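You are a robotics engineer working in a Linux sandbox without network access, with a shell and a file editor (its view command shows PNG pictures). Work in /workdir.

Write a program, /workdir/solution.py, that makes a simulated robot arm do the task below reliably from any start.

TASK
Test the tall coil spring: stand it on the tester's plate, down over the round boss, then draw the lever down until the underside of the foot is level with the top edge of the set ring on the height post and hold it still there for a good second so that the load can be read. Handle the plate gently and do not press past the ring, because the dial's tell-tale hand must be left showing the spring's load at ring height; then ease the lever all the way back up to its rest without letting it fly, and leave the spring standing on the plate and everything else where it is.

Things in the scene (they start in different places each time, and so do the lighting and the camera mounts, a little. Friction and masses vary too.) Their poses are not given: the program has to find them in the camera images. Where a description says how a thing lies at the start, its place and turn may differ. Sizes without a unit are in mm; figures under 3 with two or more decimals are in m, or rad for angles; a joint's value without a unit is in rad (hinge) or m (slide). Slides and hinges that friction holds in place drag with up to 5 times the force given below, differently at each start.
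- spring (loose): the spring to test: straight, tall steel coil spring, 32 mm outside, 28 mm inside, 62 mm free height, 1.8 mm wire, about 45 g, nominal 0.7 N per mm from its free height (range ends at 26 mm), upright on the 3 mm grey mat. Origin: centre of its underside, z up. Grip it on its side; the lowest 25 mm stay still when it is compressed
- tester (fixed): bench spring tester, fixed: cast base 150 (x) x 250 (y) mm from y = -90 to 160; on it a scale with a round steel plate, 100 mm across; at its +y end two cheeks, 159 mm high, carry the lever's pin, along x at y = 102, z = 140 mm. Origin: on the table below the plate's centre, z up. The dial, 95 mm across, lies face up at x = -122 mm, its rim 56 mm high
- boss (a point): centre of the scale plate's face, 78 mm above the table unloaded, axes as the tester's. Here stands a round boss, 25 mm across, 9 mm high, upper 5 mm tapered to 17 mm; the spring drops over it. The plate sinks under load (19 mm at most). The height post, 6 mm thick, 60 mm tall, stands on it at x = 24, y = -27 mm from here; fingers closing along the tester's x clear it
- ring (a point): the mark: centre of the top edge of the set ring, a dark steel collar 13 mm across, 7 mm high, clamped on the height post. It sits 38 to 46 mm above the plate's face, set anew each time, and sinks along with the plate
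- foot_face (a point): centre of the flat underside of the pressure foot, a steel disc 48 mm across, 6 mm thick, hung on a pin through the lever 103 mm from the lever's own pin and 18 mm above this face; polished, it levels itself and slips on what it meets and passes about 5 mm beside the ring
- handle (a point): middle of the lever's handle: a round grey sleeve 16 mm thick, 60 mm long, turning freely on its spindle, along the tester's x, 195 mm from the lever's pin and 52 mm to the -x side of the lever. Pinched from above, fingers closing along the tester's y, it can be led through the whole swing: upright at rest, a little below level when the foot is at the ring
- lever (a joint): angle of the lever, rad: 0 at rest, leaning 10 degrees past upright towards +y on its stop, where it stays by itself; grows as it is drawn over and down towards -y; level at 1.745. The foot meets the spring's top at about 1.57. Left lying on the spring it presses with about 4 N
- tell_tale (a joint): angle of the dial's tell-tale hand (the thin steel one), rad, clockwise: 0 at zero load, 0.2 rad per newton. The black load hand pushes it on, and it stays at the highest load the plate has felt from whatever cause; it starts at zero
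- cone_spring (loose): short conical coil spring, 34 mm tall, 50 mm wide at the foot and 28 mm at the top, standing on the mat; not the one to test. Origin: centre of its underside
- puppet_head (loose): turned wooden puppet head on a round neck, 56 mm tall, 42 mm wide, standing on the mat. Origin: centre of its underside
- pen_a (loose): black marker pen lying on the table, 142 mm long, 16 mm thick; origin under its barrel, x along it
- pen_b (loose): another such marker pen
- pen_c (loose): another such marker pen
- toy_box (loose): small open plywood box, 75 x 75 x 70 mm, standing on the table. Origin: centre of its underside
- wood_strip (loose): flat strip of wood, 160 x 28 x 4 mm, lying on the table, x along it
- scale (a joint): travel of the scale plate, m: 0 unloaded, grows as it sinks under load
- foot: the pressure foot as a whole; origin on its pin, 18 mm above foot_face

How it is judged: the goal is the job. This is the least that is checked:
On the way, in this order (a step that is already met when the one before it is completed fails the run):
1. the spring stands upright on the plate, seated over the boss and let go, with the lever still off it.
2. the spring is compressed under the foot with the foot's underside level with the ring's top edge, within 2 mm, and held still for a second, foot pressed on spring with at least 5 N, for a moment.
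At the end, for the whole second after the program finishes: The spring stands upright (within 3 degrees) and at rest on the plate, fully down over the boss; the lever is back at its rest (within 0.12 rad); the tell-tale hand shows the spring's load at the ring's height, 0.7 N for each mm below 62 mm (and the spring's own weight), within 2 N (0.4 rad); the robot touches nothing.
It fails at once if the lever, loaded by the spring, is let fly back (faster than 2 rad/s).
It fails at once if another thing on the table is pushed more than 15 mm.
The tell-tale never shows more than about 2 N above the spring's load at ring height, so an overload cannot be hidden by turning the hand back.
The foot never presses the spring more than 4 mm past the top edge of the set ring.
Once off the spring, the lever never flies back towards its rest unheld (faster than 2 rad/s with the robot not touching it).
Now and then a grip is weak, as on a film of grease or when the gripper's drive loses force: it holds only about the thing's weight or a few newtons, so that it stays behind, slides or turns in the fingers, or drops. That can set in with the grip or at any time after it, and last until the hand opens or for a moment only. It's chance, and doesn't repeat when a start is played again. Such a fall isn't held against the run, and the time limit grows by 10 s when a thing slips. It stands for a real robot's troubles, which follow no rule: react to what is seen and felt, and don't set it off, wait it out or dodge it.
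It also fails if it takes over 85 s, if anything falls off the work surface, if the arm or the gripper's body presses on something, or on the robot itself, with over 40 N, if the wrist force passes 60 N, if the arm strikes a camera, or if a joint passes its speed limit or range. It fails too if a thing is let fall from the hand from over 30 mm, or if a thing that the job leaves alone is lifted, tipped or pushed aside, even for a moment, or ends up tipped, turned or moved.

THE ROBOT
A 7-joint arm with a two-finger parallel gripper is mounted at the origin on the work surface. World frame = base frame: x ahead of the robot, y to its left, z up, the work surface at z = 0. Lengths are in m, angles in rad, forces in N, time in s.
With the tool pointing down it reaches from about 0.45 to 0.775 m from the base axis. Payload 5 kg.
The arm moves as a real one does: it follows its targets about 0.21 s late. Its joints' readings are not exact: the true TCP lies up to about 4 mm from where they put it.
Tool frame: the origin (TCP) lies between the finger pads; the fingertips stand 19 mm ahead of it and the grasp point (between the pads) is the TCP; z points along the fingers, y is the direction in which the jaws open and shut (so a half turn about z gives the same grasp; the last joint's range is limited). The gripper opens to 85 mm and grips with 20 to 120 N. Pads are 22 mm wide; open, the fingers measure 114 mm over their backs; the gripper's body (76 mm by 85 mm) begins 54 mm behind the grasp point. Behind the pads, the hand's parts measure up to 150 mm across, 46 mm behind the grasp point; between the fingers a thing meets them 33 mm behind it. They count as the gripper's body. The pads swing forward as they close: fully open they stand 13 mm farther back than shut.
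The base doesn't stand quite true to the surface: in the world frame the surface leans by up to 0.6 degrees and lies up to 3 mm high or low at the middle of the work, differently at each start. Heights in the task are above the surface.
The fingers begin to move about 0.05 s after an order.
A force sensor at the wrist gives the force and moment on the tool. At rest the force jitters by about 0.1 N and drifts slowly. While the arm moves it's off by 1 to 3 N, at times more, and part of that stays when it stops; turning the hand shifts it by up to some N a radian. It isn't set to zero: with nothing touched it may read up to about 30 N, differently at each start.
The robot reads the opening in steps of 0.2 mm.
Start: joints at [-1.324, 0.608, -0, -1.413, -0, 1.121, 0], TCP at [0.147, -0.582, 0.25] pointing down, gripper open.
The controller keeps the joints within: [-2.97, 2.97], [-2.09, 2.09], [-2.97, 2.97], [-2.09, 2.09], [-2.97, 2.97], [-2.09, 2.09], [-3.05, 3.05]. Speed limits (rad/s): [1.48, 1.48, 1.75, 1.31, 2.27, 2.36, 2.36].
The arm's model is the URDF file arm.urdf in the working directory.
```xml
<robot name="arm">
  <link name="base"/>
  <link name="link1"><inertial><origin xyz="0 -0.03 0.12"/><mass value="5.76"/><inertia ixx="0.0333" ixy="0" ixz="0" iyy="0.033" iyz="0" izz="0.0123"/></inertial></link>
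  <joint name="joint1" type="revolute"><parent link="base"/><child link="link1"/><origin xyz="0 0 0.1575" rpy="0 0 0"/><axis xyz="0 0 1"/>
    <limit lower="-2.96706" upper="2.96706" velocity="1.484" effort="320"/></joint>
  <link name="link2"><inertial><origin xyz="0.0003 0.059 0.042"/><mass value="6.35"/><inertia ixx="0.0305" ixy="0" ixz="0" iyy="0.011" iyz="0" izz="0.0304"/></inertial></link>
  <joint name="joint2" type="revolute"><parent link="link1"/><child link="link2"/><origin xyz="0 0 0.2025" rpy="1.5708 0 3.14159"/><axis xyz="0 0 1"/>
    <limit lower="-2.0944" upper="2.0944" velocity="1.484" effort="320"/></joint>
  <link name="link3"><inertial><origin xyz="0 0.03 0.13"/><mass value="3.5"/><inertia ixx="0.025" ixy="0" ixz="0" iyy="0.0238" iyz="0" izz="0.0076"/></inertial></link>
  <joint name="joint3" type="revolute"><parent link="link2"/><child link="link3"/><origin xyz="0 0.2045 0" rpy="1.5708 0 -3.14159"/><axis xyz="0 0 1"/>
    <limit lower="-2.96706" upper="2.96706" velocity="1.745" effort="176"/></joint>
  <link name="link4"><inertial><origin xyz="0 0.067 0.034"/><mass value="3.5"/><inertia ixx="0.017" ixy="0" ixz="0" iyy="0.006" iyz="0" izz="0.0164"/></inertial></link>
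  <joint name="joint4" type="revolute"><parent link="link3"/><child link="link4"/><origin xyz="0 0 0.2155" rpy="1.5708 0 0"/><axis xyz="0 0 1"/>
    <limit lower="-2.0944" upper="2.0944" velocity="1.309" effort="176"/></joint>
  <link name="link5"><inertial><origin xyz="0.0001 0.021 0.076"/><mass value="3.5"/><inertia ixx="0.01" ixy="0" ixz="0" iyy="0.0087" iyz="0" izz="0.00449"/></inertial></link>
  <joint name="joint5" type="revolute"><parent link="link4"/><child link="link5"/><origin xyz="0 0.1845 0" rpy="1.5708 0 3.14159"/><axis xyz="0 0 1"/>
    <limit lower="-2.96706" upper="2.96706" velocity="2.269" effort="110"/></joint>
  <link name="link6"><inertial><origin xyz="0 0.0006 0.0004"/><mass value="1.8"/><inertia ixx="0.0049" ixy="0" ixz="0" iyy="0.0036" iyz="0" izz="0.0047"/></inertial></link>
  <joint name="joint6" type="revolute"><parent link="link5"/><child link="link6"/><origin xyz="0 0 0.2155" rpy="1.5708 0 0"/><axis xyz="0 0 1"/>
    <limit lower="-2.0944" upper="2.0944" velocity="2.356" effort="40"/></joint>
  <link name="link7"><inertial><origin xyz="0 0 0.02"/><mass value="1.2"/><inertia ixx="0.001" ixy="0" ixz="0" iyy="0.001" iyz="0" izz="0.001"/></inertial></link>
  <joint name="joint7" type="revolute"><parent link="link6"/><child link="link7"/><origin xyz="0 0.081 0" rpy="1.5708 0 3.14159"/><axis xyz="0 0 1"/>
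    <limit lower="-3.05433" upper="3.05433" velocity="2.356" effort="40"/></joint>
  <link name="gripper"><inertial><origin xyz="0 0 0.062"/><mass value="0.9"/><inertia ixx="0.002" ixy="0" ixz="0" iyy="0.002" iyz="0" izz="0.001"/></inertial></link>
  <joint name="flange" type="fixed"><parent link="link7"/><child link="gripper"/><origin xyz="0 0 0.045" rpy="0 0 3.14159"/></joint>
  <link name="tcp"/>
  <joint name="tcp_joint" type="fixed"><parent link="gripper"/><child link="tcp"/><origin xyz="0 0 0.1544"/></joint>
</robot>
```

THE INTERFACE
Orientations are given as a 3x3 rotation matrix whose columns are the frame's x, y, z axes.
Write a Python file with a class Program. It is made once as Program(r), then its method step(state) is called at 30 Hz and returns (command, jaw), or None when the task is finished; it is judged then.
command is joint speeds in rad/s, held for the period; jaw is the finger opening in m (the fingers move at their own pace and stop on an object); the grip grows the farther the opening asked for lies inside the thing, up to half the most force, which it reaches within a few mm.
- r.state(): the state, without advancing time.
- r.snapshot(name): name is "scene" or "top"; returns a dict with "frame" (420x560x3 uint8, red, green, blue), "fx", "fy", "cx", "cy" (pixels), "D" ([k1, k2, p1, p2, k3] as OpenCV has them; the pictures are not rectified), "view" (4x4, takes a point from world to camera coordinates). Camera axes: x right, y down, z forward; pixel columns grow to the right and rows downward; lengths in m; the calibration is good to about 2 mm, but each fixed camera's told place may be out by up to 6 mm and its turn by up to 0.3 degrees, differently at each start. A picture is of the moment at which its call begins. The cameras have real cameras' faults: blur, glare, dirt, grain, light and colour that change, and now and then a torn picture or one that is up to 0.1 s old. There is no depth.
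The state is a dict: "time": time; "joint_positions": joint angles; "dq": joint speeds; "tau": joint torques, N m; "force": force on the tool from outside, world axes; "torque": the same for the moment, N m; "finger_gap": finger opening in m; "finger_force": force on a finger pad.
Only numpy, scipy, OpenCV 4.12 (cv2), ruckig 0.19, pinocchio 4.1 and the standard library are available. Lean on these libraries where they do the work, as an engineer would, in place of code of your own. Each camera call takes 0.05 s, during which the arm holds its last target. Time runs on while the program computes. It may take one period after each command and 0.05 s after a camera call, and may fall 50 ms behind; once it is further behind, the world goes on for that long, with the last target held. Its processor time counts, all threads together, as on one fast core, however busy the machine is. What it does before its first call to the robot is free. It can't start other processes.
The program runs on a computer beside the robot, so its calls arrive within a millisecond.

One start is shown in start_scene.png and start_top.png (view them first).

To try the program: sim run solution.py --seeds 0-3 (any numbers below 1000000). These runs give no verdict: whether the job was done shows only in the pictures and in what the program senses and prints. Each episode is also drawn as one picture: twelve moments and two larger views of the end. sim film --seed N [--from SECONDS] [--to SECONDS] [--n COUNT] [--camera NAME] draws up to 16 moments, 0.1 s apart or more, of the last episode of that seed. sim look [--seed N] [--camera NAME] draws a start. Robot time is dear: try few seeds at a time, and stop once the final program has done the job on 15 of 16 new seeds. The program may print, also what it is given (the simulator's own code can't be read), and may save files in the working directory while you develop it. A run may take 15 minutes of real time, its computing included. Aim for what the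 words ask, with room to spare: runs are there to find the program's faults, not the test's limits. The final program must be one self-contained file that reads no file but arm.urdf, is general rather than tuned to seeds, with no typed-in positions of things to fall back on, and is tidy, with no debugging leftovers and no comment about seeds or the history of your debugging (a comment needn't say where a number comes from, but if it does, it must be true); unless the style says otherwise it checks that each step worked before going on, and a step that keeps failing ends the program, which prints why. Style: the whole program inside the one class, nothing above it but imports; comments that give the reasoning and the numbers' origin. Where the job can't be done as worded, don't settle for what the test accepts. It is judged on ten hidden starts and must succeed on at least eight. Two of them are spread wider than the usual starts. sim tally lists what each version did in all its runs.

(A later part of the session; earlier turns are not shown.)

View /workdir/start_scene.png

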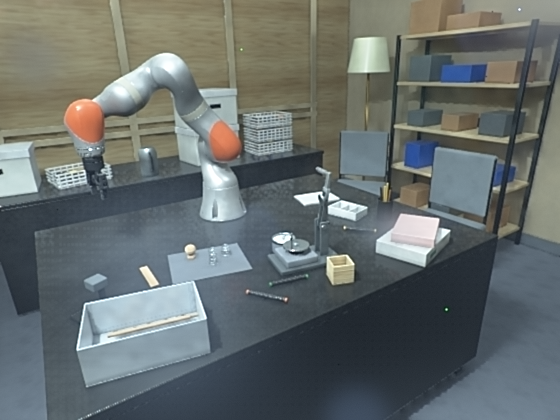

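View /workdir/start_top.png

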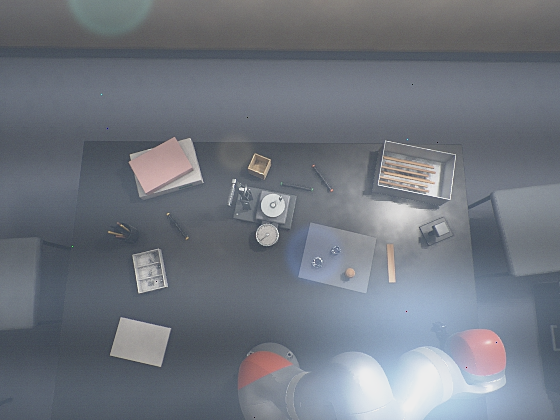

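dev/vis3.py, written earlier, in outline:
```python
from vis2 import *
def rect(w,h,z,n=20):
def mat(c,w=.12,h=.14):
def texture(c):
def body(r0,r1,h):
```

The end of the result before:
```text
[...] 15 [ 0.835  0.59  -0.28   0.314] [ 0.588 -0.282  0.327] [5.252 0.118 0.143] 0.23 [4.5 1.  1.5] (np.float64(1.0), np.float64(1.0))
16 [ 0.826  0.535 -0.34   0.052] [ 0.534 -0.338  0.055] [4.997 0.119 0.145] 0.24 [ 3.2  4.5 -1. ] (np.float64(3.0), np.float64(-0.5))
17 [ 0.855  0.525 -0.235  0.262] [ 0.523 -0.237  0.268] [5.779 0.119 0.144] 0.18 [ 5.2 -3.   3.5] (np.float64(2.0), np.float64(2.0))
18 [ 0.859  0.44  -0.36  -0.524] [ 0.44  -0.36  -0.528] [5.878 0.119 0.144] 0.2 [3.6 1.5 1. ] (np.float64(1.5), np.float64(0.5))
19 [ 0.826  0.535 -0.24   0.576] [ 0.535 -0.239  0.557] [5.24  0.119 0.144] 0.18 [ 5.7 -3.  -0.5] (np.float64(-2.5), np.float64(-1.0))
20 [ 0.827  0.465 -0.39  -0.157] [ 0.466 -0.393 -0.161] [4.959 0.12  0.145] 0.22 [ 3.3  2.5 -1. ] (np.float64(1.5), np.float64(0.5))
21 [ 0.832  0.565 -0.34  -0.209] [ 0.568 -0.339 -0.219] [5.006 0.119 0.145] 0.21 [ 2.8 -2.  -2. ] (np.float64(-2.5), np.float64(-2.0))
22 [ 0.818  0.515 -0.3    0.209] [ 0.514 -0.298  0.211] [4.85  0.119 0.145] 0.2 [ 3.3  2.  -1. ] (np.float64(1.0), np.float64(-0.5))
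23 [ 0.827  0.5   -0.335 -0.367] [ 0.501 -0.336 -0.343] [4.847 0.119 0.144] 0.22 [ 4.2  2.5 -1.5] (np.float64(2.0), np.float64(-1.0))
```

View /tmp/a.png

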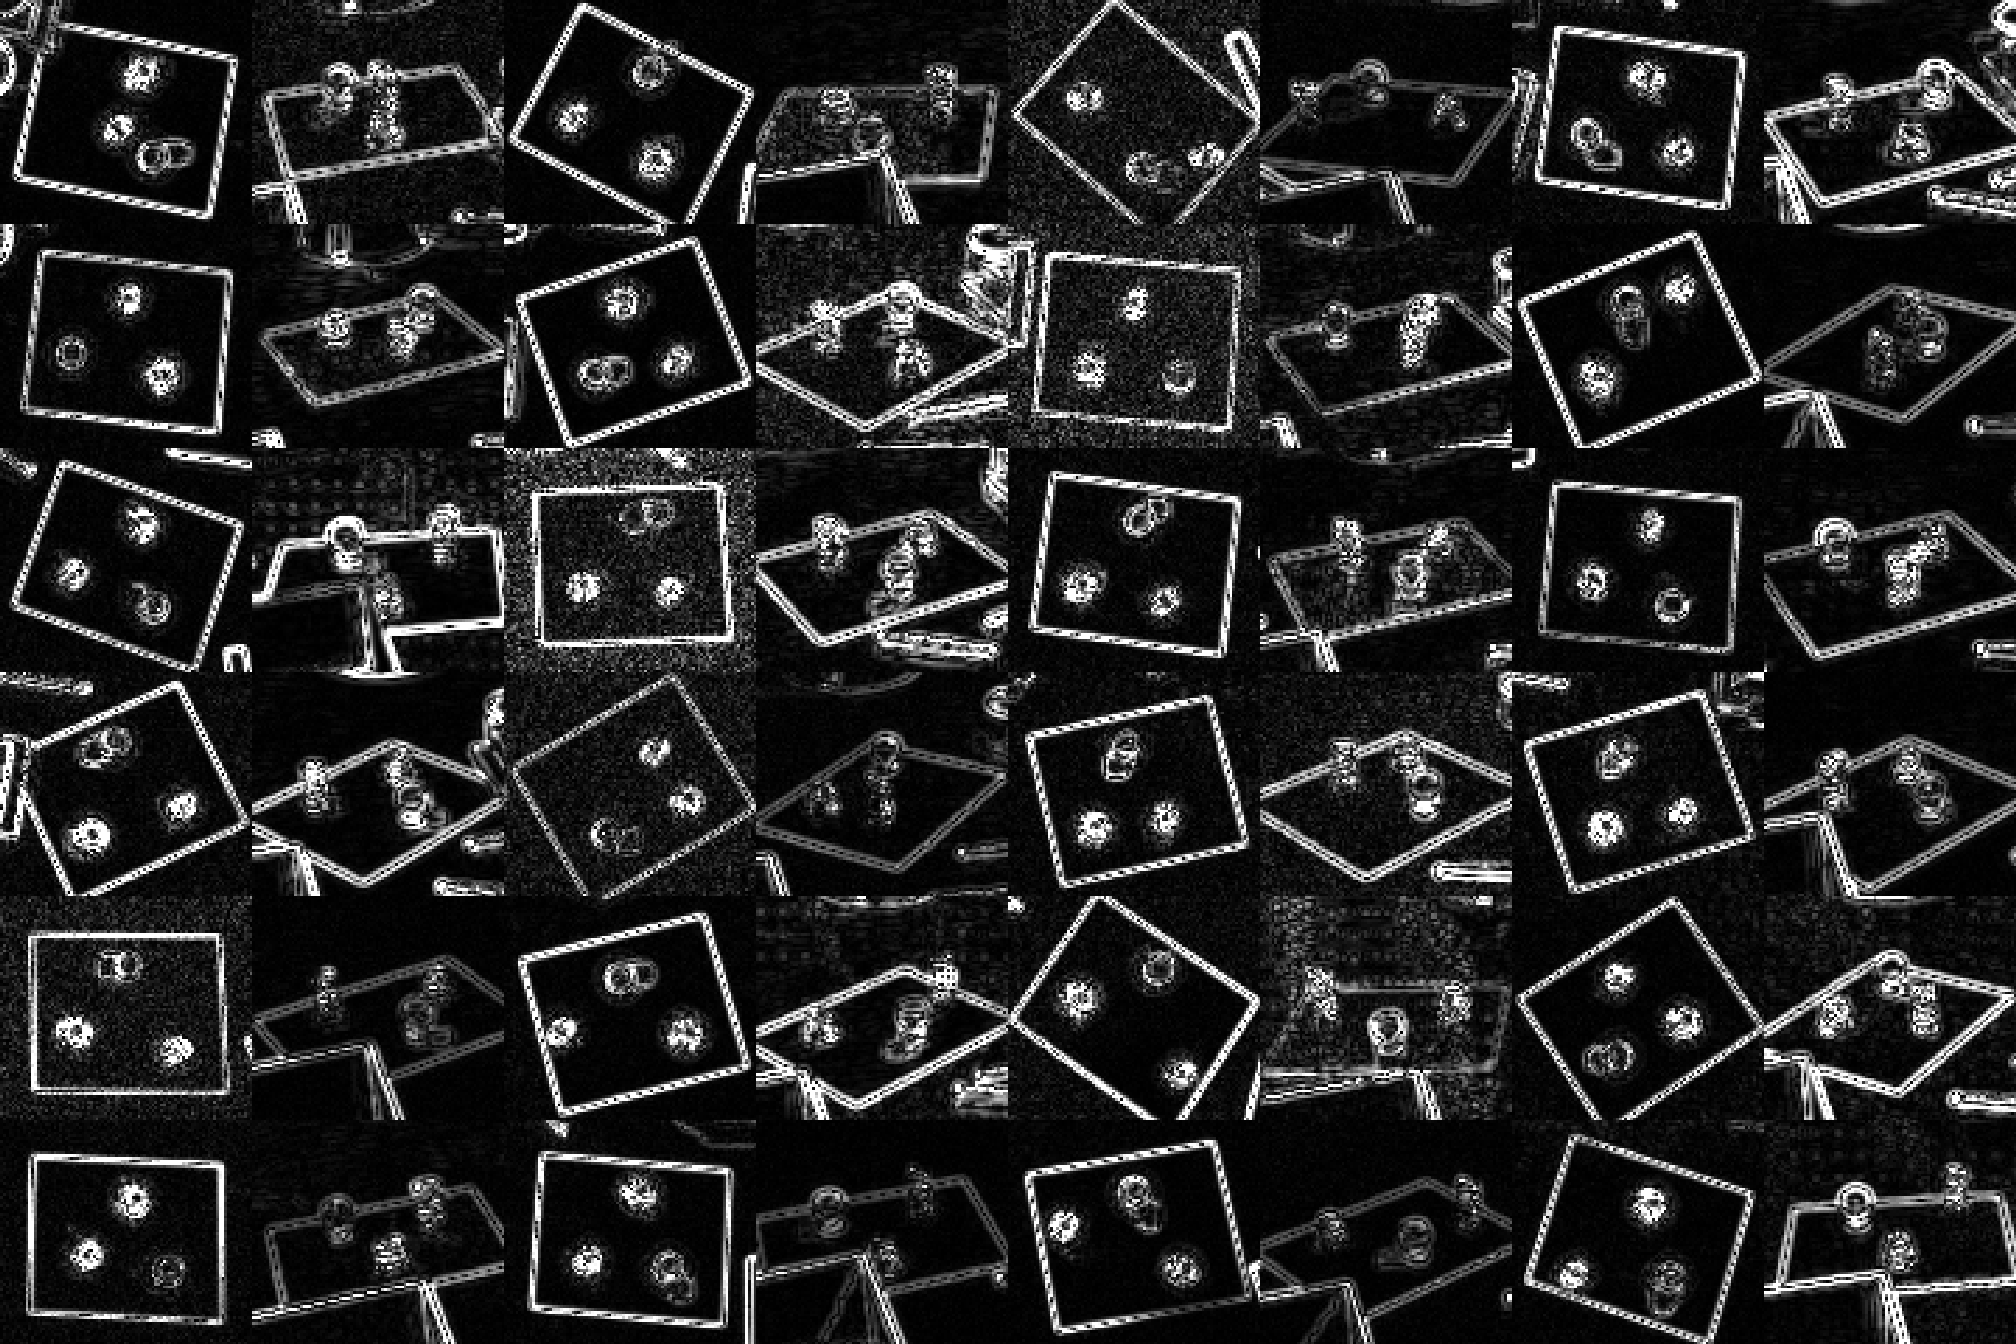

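```bash
cd /workdir/dev; cat > vis4.py <<'E'
from vis3 import *
def sparkle(c):
    g=c['grey']; d=np.abs(g-cv2.GaussianBlur(g,(0,0),1.0))
    return np.sqrt(cv2.GaussianBlur(d,(0,0),0.6))
def sparkle2(c):
    g=c['grey']; e=cv2.cornerMinEigenVal(g,2,3)
    return np.maximum(e,0)**.25
def ncc(a,b,m):
    a=a[m]-a[m].mean();b=b[m]-b[m].mean(); return a@b/np.sqrt((a@a)*(b@b)+1e-12)
def fitb(c,E,B,xy,sh=(0,0),free=True,R=10):
    o=(proj(c,[*xy,.025])+sh).round().astype(int)-R; W=E[o[1]:o[1]+2*R+1,o[0]:o[0]+2*R+1]
    m=np.hypot(*np.mgrid[-R:R+1,-R:R+1])<=R
    f=lambda p:-ncc(W,np.sqrt(render(c,B+[xy[0]+p[0]*1e-3,xy[1]+p[1]*1e-3,0],o,W.shape,sh)),m)
    if not free: return -f([0,0]),xy
    r=optimize.minimize(f,np.zeros(2),method='Nelder-Mead',options=dict(initial_simplex=np.vstack([np.zeros(2),3*np.eye(2)]),xatol=.1,fatol=1e-3))
    return -r.fun,xy+r.x*1e-3
if __name__=='__main__':
    res=pickle.load(open('/tmp/res.pkl','rb')); tiles=[]
    for s in range(24):
        C=load(s); c=C['top']; b=mat(c,.12,.145); p,sc=fine(c,b,rect(.12,.145,.003))
        cs=C['scene'];G=grads(cs); P,T=rect(.12,.145,.003); P=P@Rz(p[2]).T+[p[0],p[1],0];T=T@Rz(p[2]).T
        pt=res[s][0]; M=model(); P=np.vstack([P,M[0][:96]@Rz(pt[2]).T+[pt[0],pt[1],0]]);T=np.vstack([T,M[1][:96]@Rz(pt[2]).T])
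        S=max((score(cs,G,P,T,(u,v)),u,v) for u in np.arange(-7,7.1,.5) for v in np.arange(-6,6.1,.5)); sh=np.array(S[1:])
        st=.002; xs=np.arange(-.12,.1201,st); ys=np.arange(-.145,.1451,st)
        E=sparkle(c);E2=sparkle2(c); 
        disc=lambda im,r:cv2.filter2D(im,-1,(lambda k:k/k.sum())((np.hypot(*np.mgrid[-15:16,-15:16])*st<=r).astype('f4')))
        warm=disc(plan(c,c['rgb'][...,0]-c['rgb'][...,2],.035,xs,ys,p[2],p[:2]),.016)
        X,Y=np.meshgrid(xs,ys,indexing='ij'); k=np.unravel_index(warm.argmax(),warm.shape); head=(X[k],Y[k])
        A=disc(plan(c,E2,.025,xs,ys,p[2],p[:2]),.018); A-=np.median(A); A[np.hypot(X-head[0],Y-head[1])<.04]=0
        pk=[];v=[]
        for i in range(3):
            k=np.unravel_index(A.argmax(),A.shape); v.append(A[k]); pk.append(Rz(p[2])[:2,:2]@[X[k],Y[k]]+p[:2]); A[np.hypot(X-X[k],Y-Y[k])<.045]=0
        out=[]
        for EE in (E,E2):
            R=[[fitb(c,EE,B,q) for B in(TALL,CONE)] for q in pk[:2]]
            out.append((R[0][0][0]+R[1][1][0]-R[0][1][0]-R[1][0][0],R))
        i=0 if out[0][0]>0 else 1
        R=out[0][1]; xy=R[i][0][1]; xc=R[1-i][1][1]
        Es=sparkle2(cs); 
        sc=fitb(cs,Es,TALL,xy,sh,False,13)[0]+fitb(cs,Es,CONE,xc,sh,False,13)[0]-fitb(cs,Es,CONE,xy,sh,False,13)[0]-fitb(cs,Es,TALL,xc,sh,False,13)[0]
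        hw=Rz(p[2])[:2,:2]@head+p[:2]
        print(s,sh,np.round(v,2),'top %.2f %.2f scene %.2f'%(abs(out[0][0]),out[1][0]*np.sign(out[0][0]),sc),'ncc %.2f'%R[i][0][0],xy.round(4),((out[1][1][i][0][1]-xy)*1e3).round(1),'d',round(np.linalg.norm(xy-xc),3),round(np.linalg.norm(xy-hw),3))
        row=[]
        for cc,ss in ((c,0),(cs,sh)):
            o=(proj(cc,[*xy,.03])+ss-[15,15]).astype(int); t=cv2.resize(cc['rgb'][o[1]:o[1]+30,o[0]:o[0]+30,::-1].clip(0,255).astype('u1'),None,fx=8,fy=8,interpolation=cv2.INTER_CUBIC)
            for q in proj(cc,np.vstack([TALL[:24],TALL[-24:]])+[*xy,0])+ss: cv2.circle(t,tuple(((q-o+.5)*8).astype(int).tolist()),1,(0,0,255),-1)
            row.append(t)
        tiles.append(np.hstack(row))
    cv2.imwrite('/tmp/a.png',np.vstack([np.hstack(tiles[i*4:i*4+4]) for i in range(6)]))
E
python3 vis4.py
```

View /tmp/a.png

```text
0 [-1.  -3.5] [3.28 3.24 1.75] top 0.13 0.16 scene 0.22 ncc 0.87 [ 0.4567 -0.1863] [-2.2 -2.3] d 0.094 0.066
1 [-2.5  2. ] [3.11 2.65 2.44] top 0.14 0.16 scene 0.72 ncc 0.89 [ 0.5049 -0.2575] [-2.9 -1.8] d 0.138 0.141
2 [-0.5 -0.5] [2.73 2.5  1.79] top 0.07 0.09 scene 0.63 ncc 0.67 [ 0.3975 -0.4276] [-0.7 -0.7] d 0.198 0.099
3 [1.  1.5] [2.93 2.71 2.03] top 0.12 0.11 scene 0.59 ncc 0.90 [ 0.5264 -0.277 ] [-1.7 -2. ] d 0.124 0.136
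4 [ 0. -2.] [3.24 3.13 1.9 ] top 0.17 0.16 scene 0.44 ncc 0.86 [ 0.4694 -0.1548] [-2.4 -4.2] d 0.123 0.117
5 [-1.  0.] [3.1  2.98 2.01] top 0.12 0.11 scene 0.37 ncc 0.86 [ 0.5498 -0.1914] [-2.1 -0.5] d 0.124 0.122
6 [ 0.5 -0.5] [2.9  2.54 1.6 ] top 0.08 0.10 scene 0.61 ncc 0.82 [ 0.5368 -0.178 ] [-0.8 -2.2] d 0.116 0.126
7 [ 1.  -1.5] [3.71 2.86 2.19] top 0.20 0.23 scene 0.76 ncc 0.89 [ 0.5962 -0.2903] [-2.8 -2.4] d 0.182 0.082
8 [1.5 2. ] [3.28 3.23 1.94] top 0.10 0.10 scene 0.55 ncc 0.90 [ 0.5637 -0.2662] [-1.1 -1.9] d 0.137 0.13
9 [-1.5 -1. ] [2.95 2.23 2.15] top 0.11 0.16 scene 0.58 ncc 0.87 [ 0.5395 -0.2158] [-2.4 -1.8] d 0.129 0.117
10 [1. 0.] [3.01 2.96 2.41] top 0.11 0.13 scene 0.73 ncc 0.90 [ 0.4293 -0.2746] [-2.6 -3. ] d 0.126 0.129
11 [-1.   1.5] [2.74 2.64 1.69] top 0.11 0.10 scene 0.69 ncc 0.88 [ 0.6805 -0.2073] [-2.7 -2.6] d 0.122 0.129
12 [-0.5  2. ] [3.33 3.14 2.22] top 0.19 0.15 scene 0.52 ncc 0.91 [ 0.5016 -0.3198] [-4.1  0.2] d 0.141 0.14
13 [-1.  0.] [2.42 2.3  1.23] top 0.10 0.10 scene 0.51 ncc 0.87 [ 0.5713 -0.2164] [-2.2 -1.6] d 0.087 0.146
14 [-1.  0.] [3.29 2.73 1.68] top 0.12 0.13 scene 0.42 ncc 0.90 [ 0.5972 -0.2035] [-1.5 -2.4] d 0.106 0.127
15 [0.5 1.5] [2.97 2.65 1.62] top 0.18 0.13 scene 0.66 ncc 0.89 [ 0.5489 -0.3436] [-2.7 -2.7] d 0.116 0.13
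16 [ 3.5 -0.5] [2.9  2.88 1.47] top 0.13 0.11 scene 0.45 ncc 0.89 [ 0.4759 -0.4066] [-2.8 -1.7] d 0.151 0.144
17 [-1.  2.] [3.3  2.5  2.18] top 0.08 0.15 scene 0.37 ncc 0.72 [ 0.4878 -0.1261] [-1.6 -3.3] d 0.188 0.123
18 [1. 1.] [3.05 2.96 2.54] top 0.06 -0.16 scene -0.15 ncc 0.85 [ 0.4473 -0.2712] [-2.6 -3.6] d 0.203 0.126
19 [-2.5 -1. ] [3.4  2.94 1.94] top 0.13 0.14 scene 0.50 ncc 0.91 [ 0.5855 -0.2048] [-1.8 -3.2] d 0.119 0.117
20 [2.  0.5] [3.29 3.09 2.11] top 0.11 0.11 scene 0.60 ncc 0.95 [ 0.4438 -0.3231] [-1.6 -2.2] d 0.113 0.121
21 [-2.5 -1.5] [3.15 3.04 1.93] top 0.10 0.04 scene 0.72 ncc 0.92 [ 0.5375 -0.2648] [-1.7 -2.3] d 0.135 0.121
22 [ 1.  -0.5] [3.16 2.46 1.88] top 0.11 0.05 scene 0.69 ncc 0.91 [ 0.5205 -0.1864] [-3.8 -2.7] d 0.186 0.116
23 [ 2. -1.] [3.41 3.25 1.74] top 0.13 0.08 scene 0.43 ncc 0.77 [ 0.4426 -0.2282] [-1.3 -1.7] d 0.163 0.145
```

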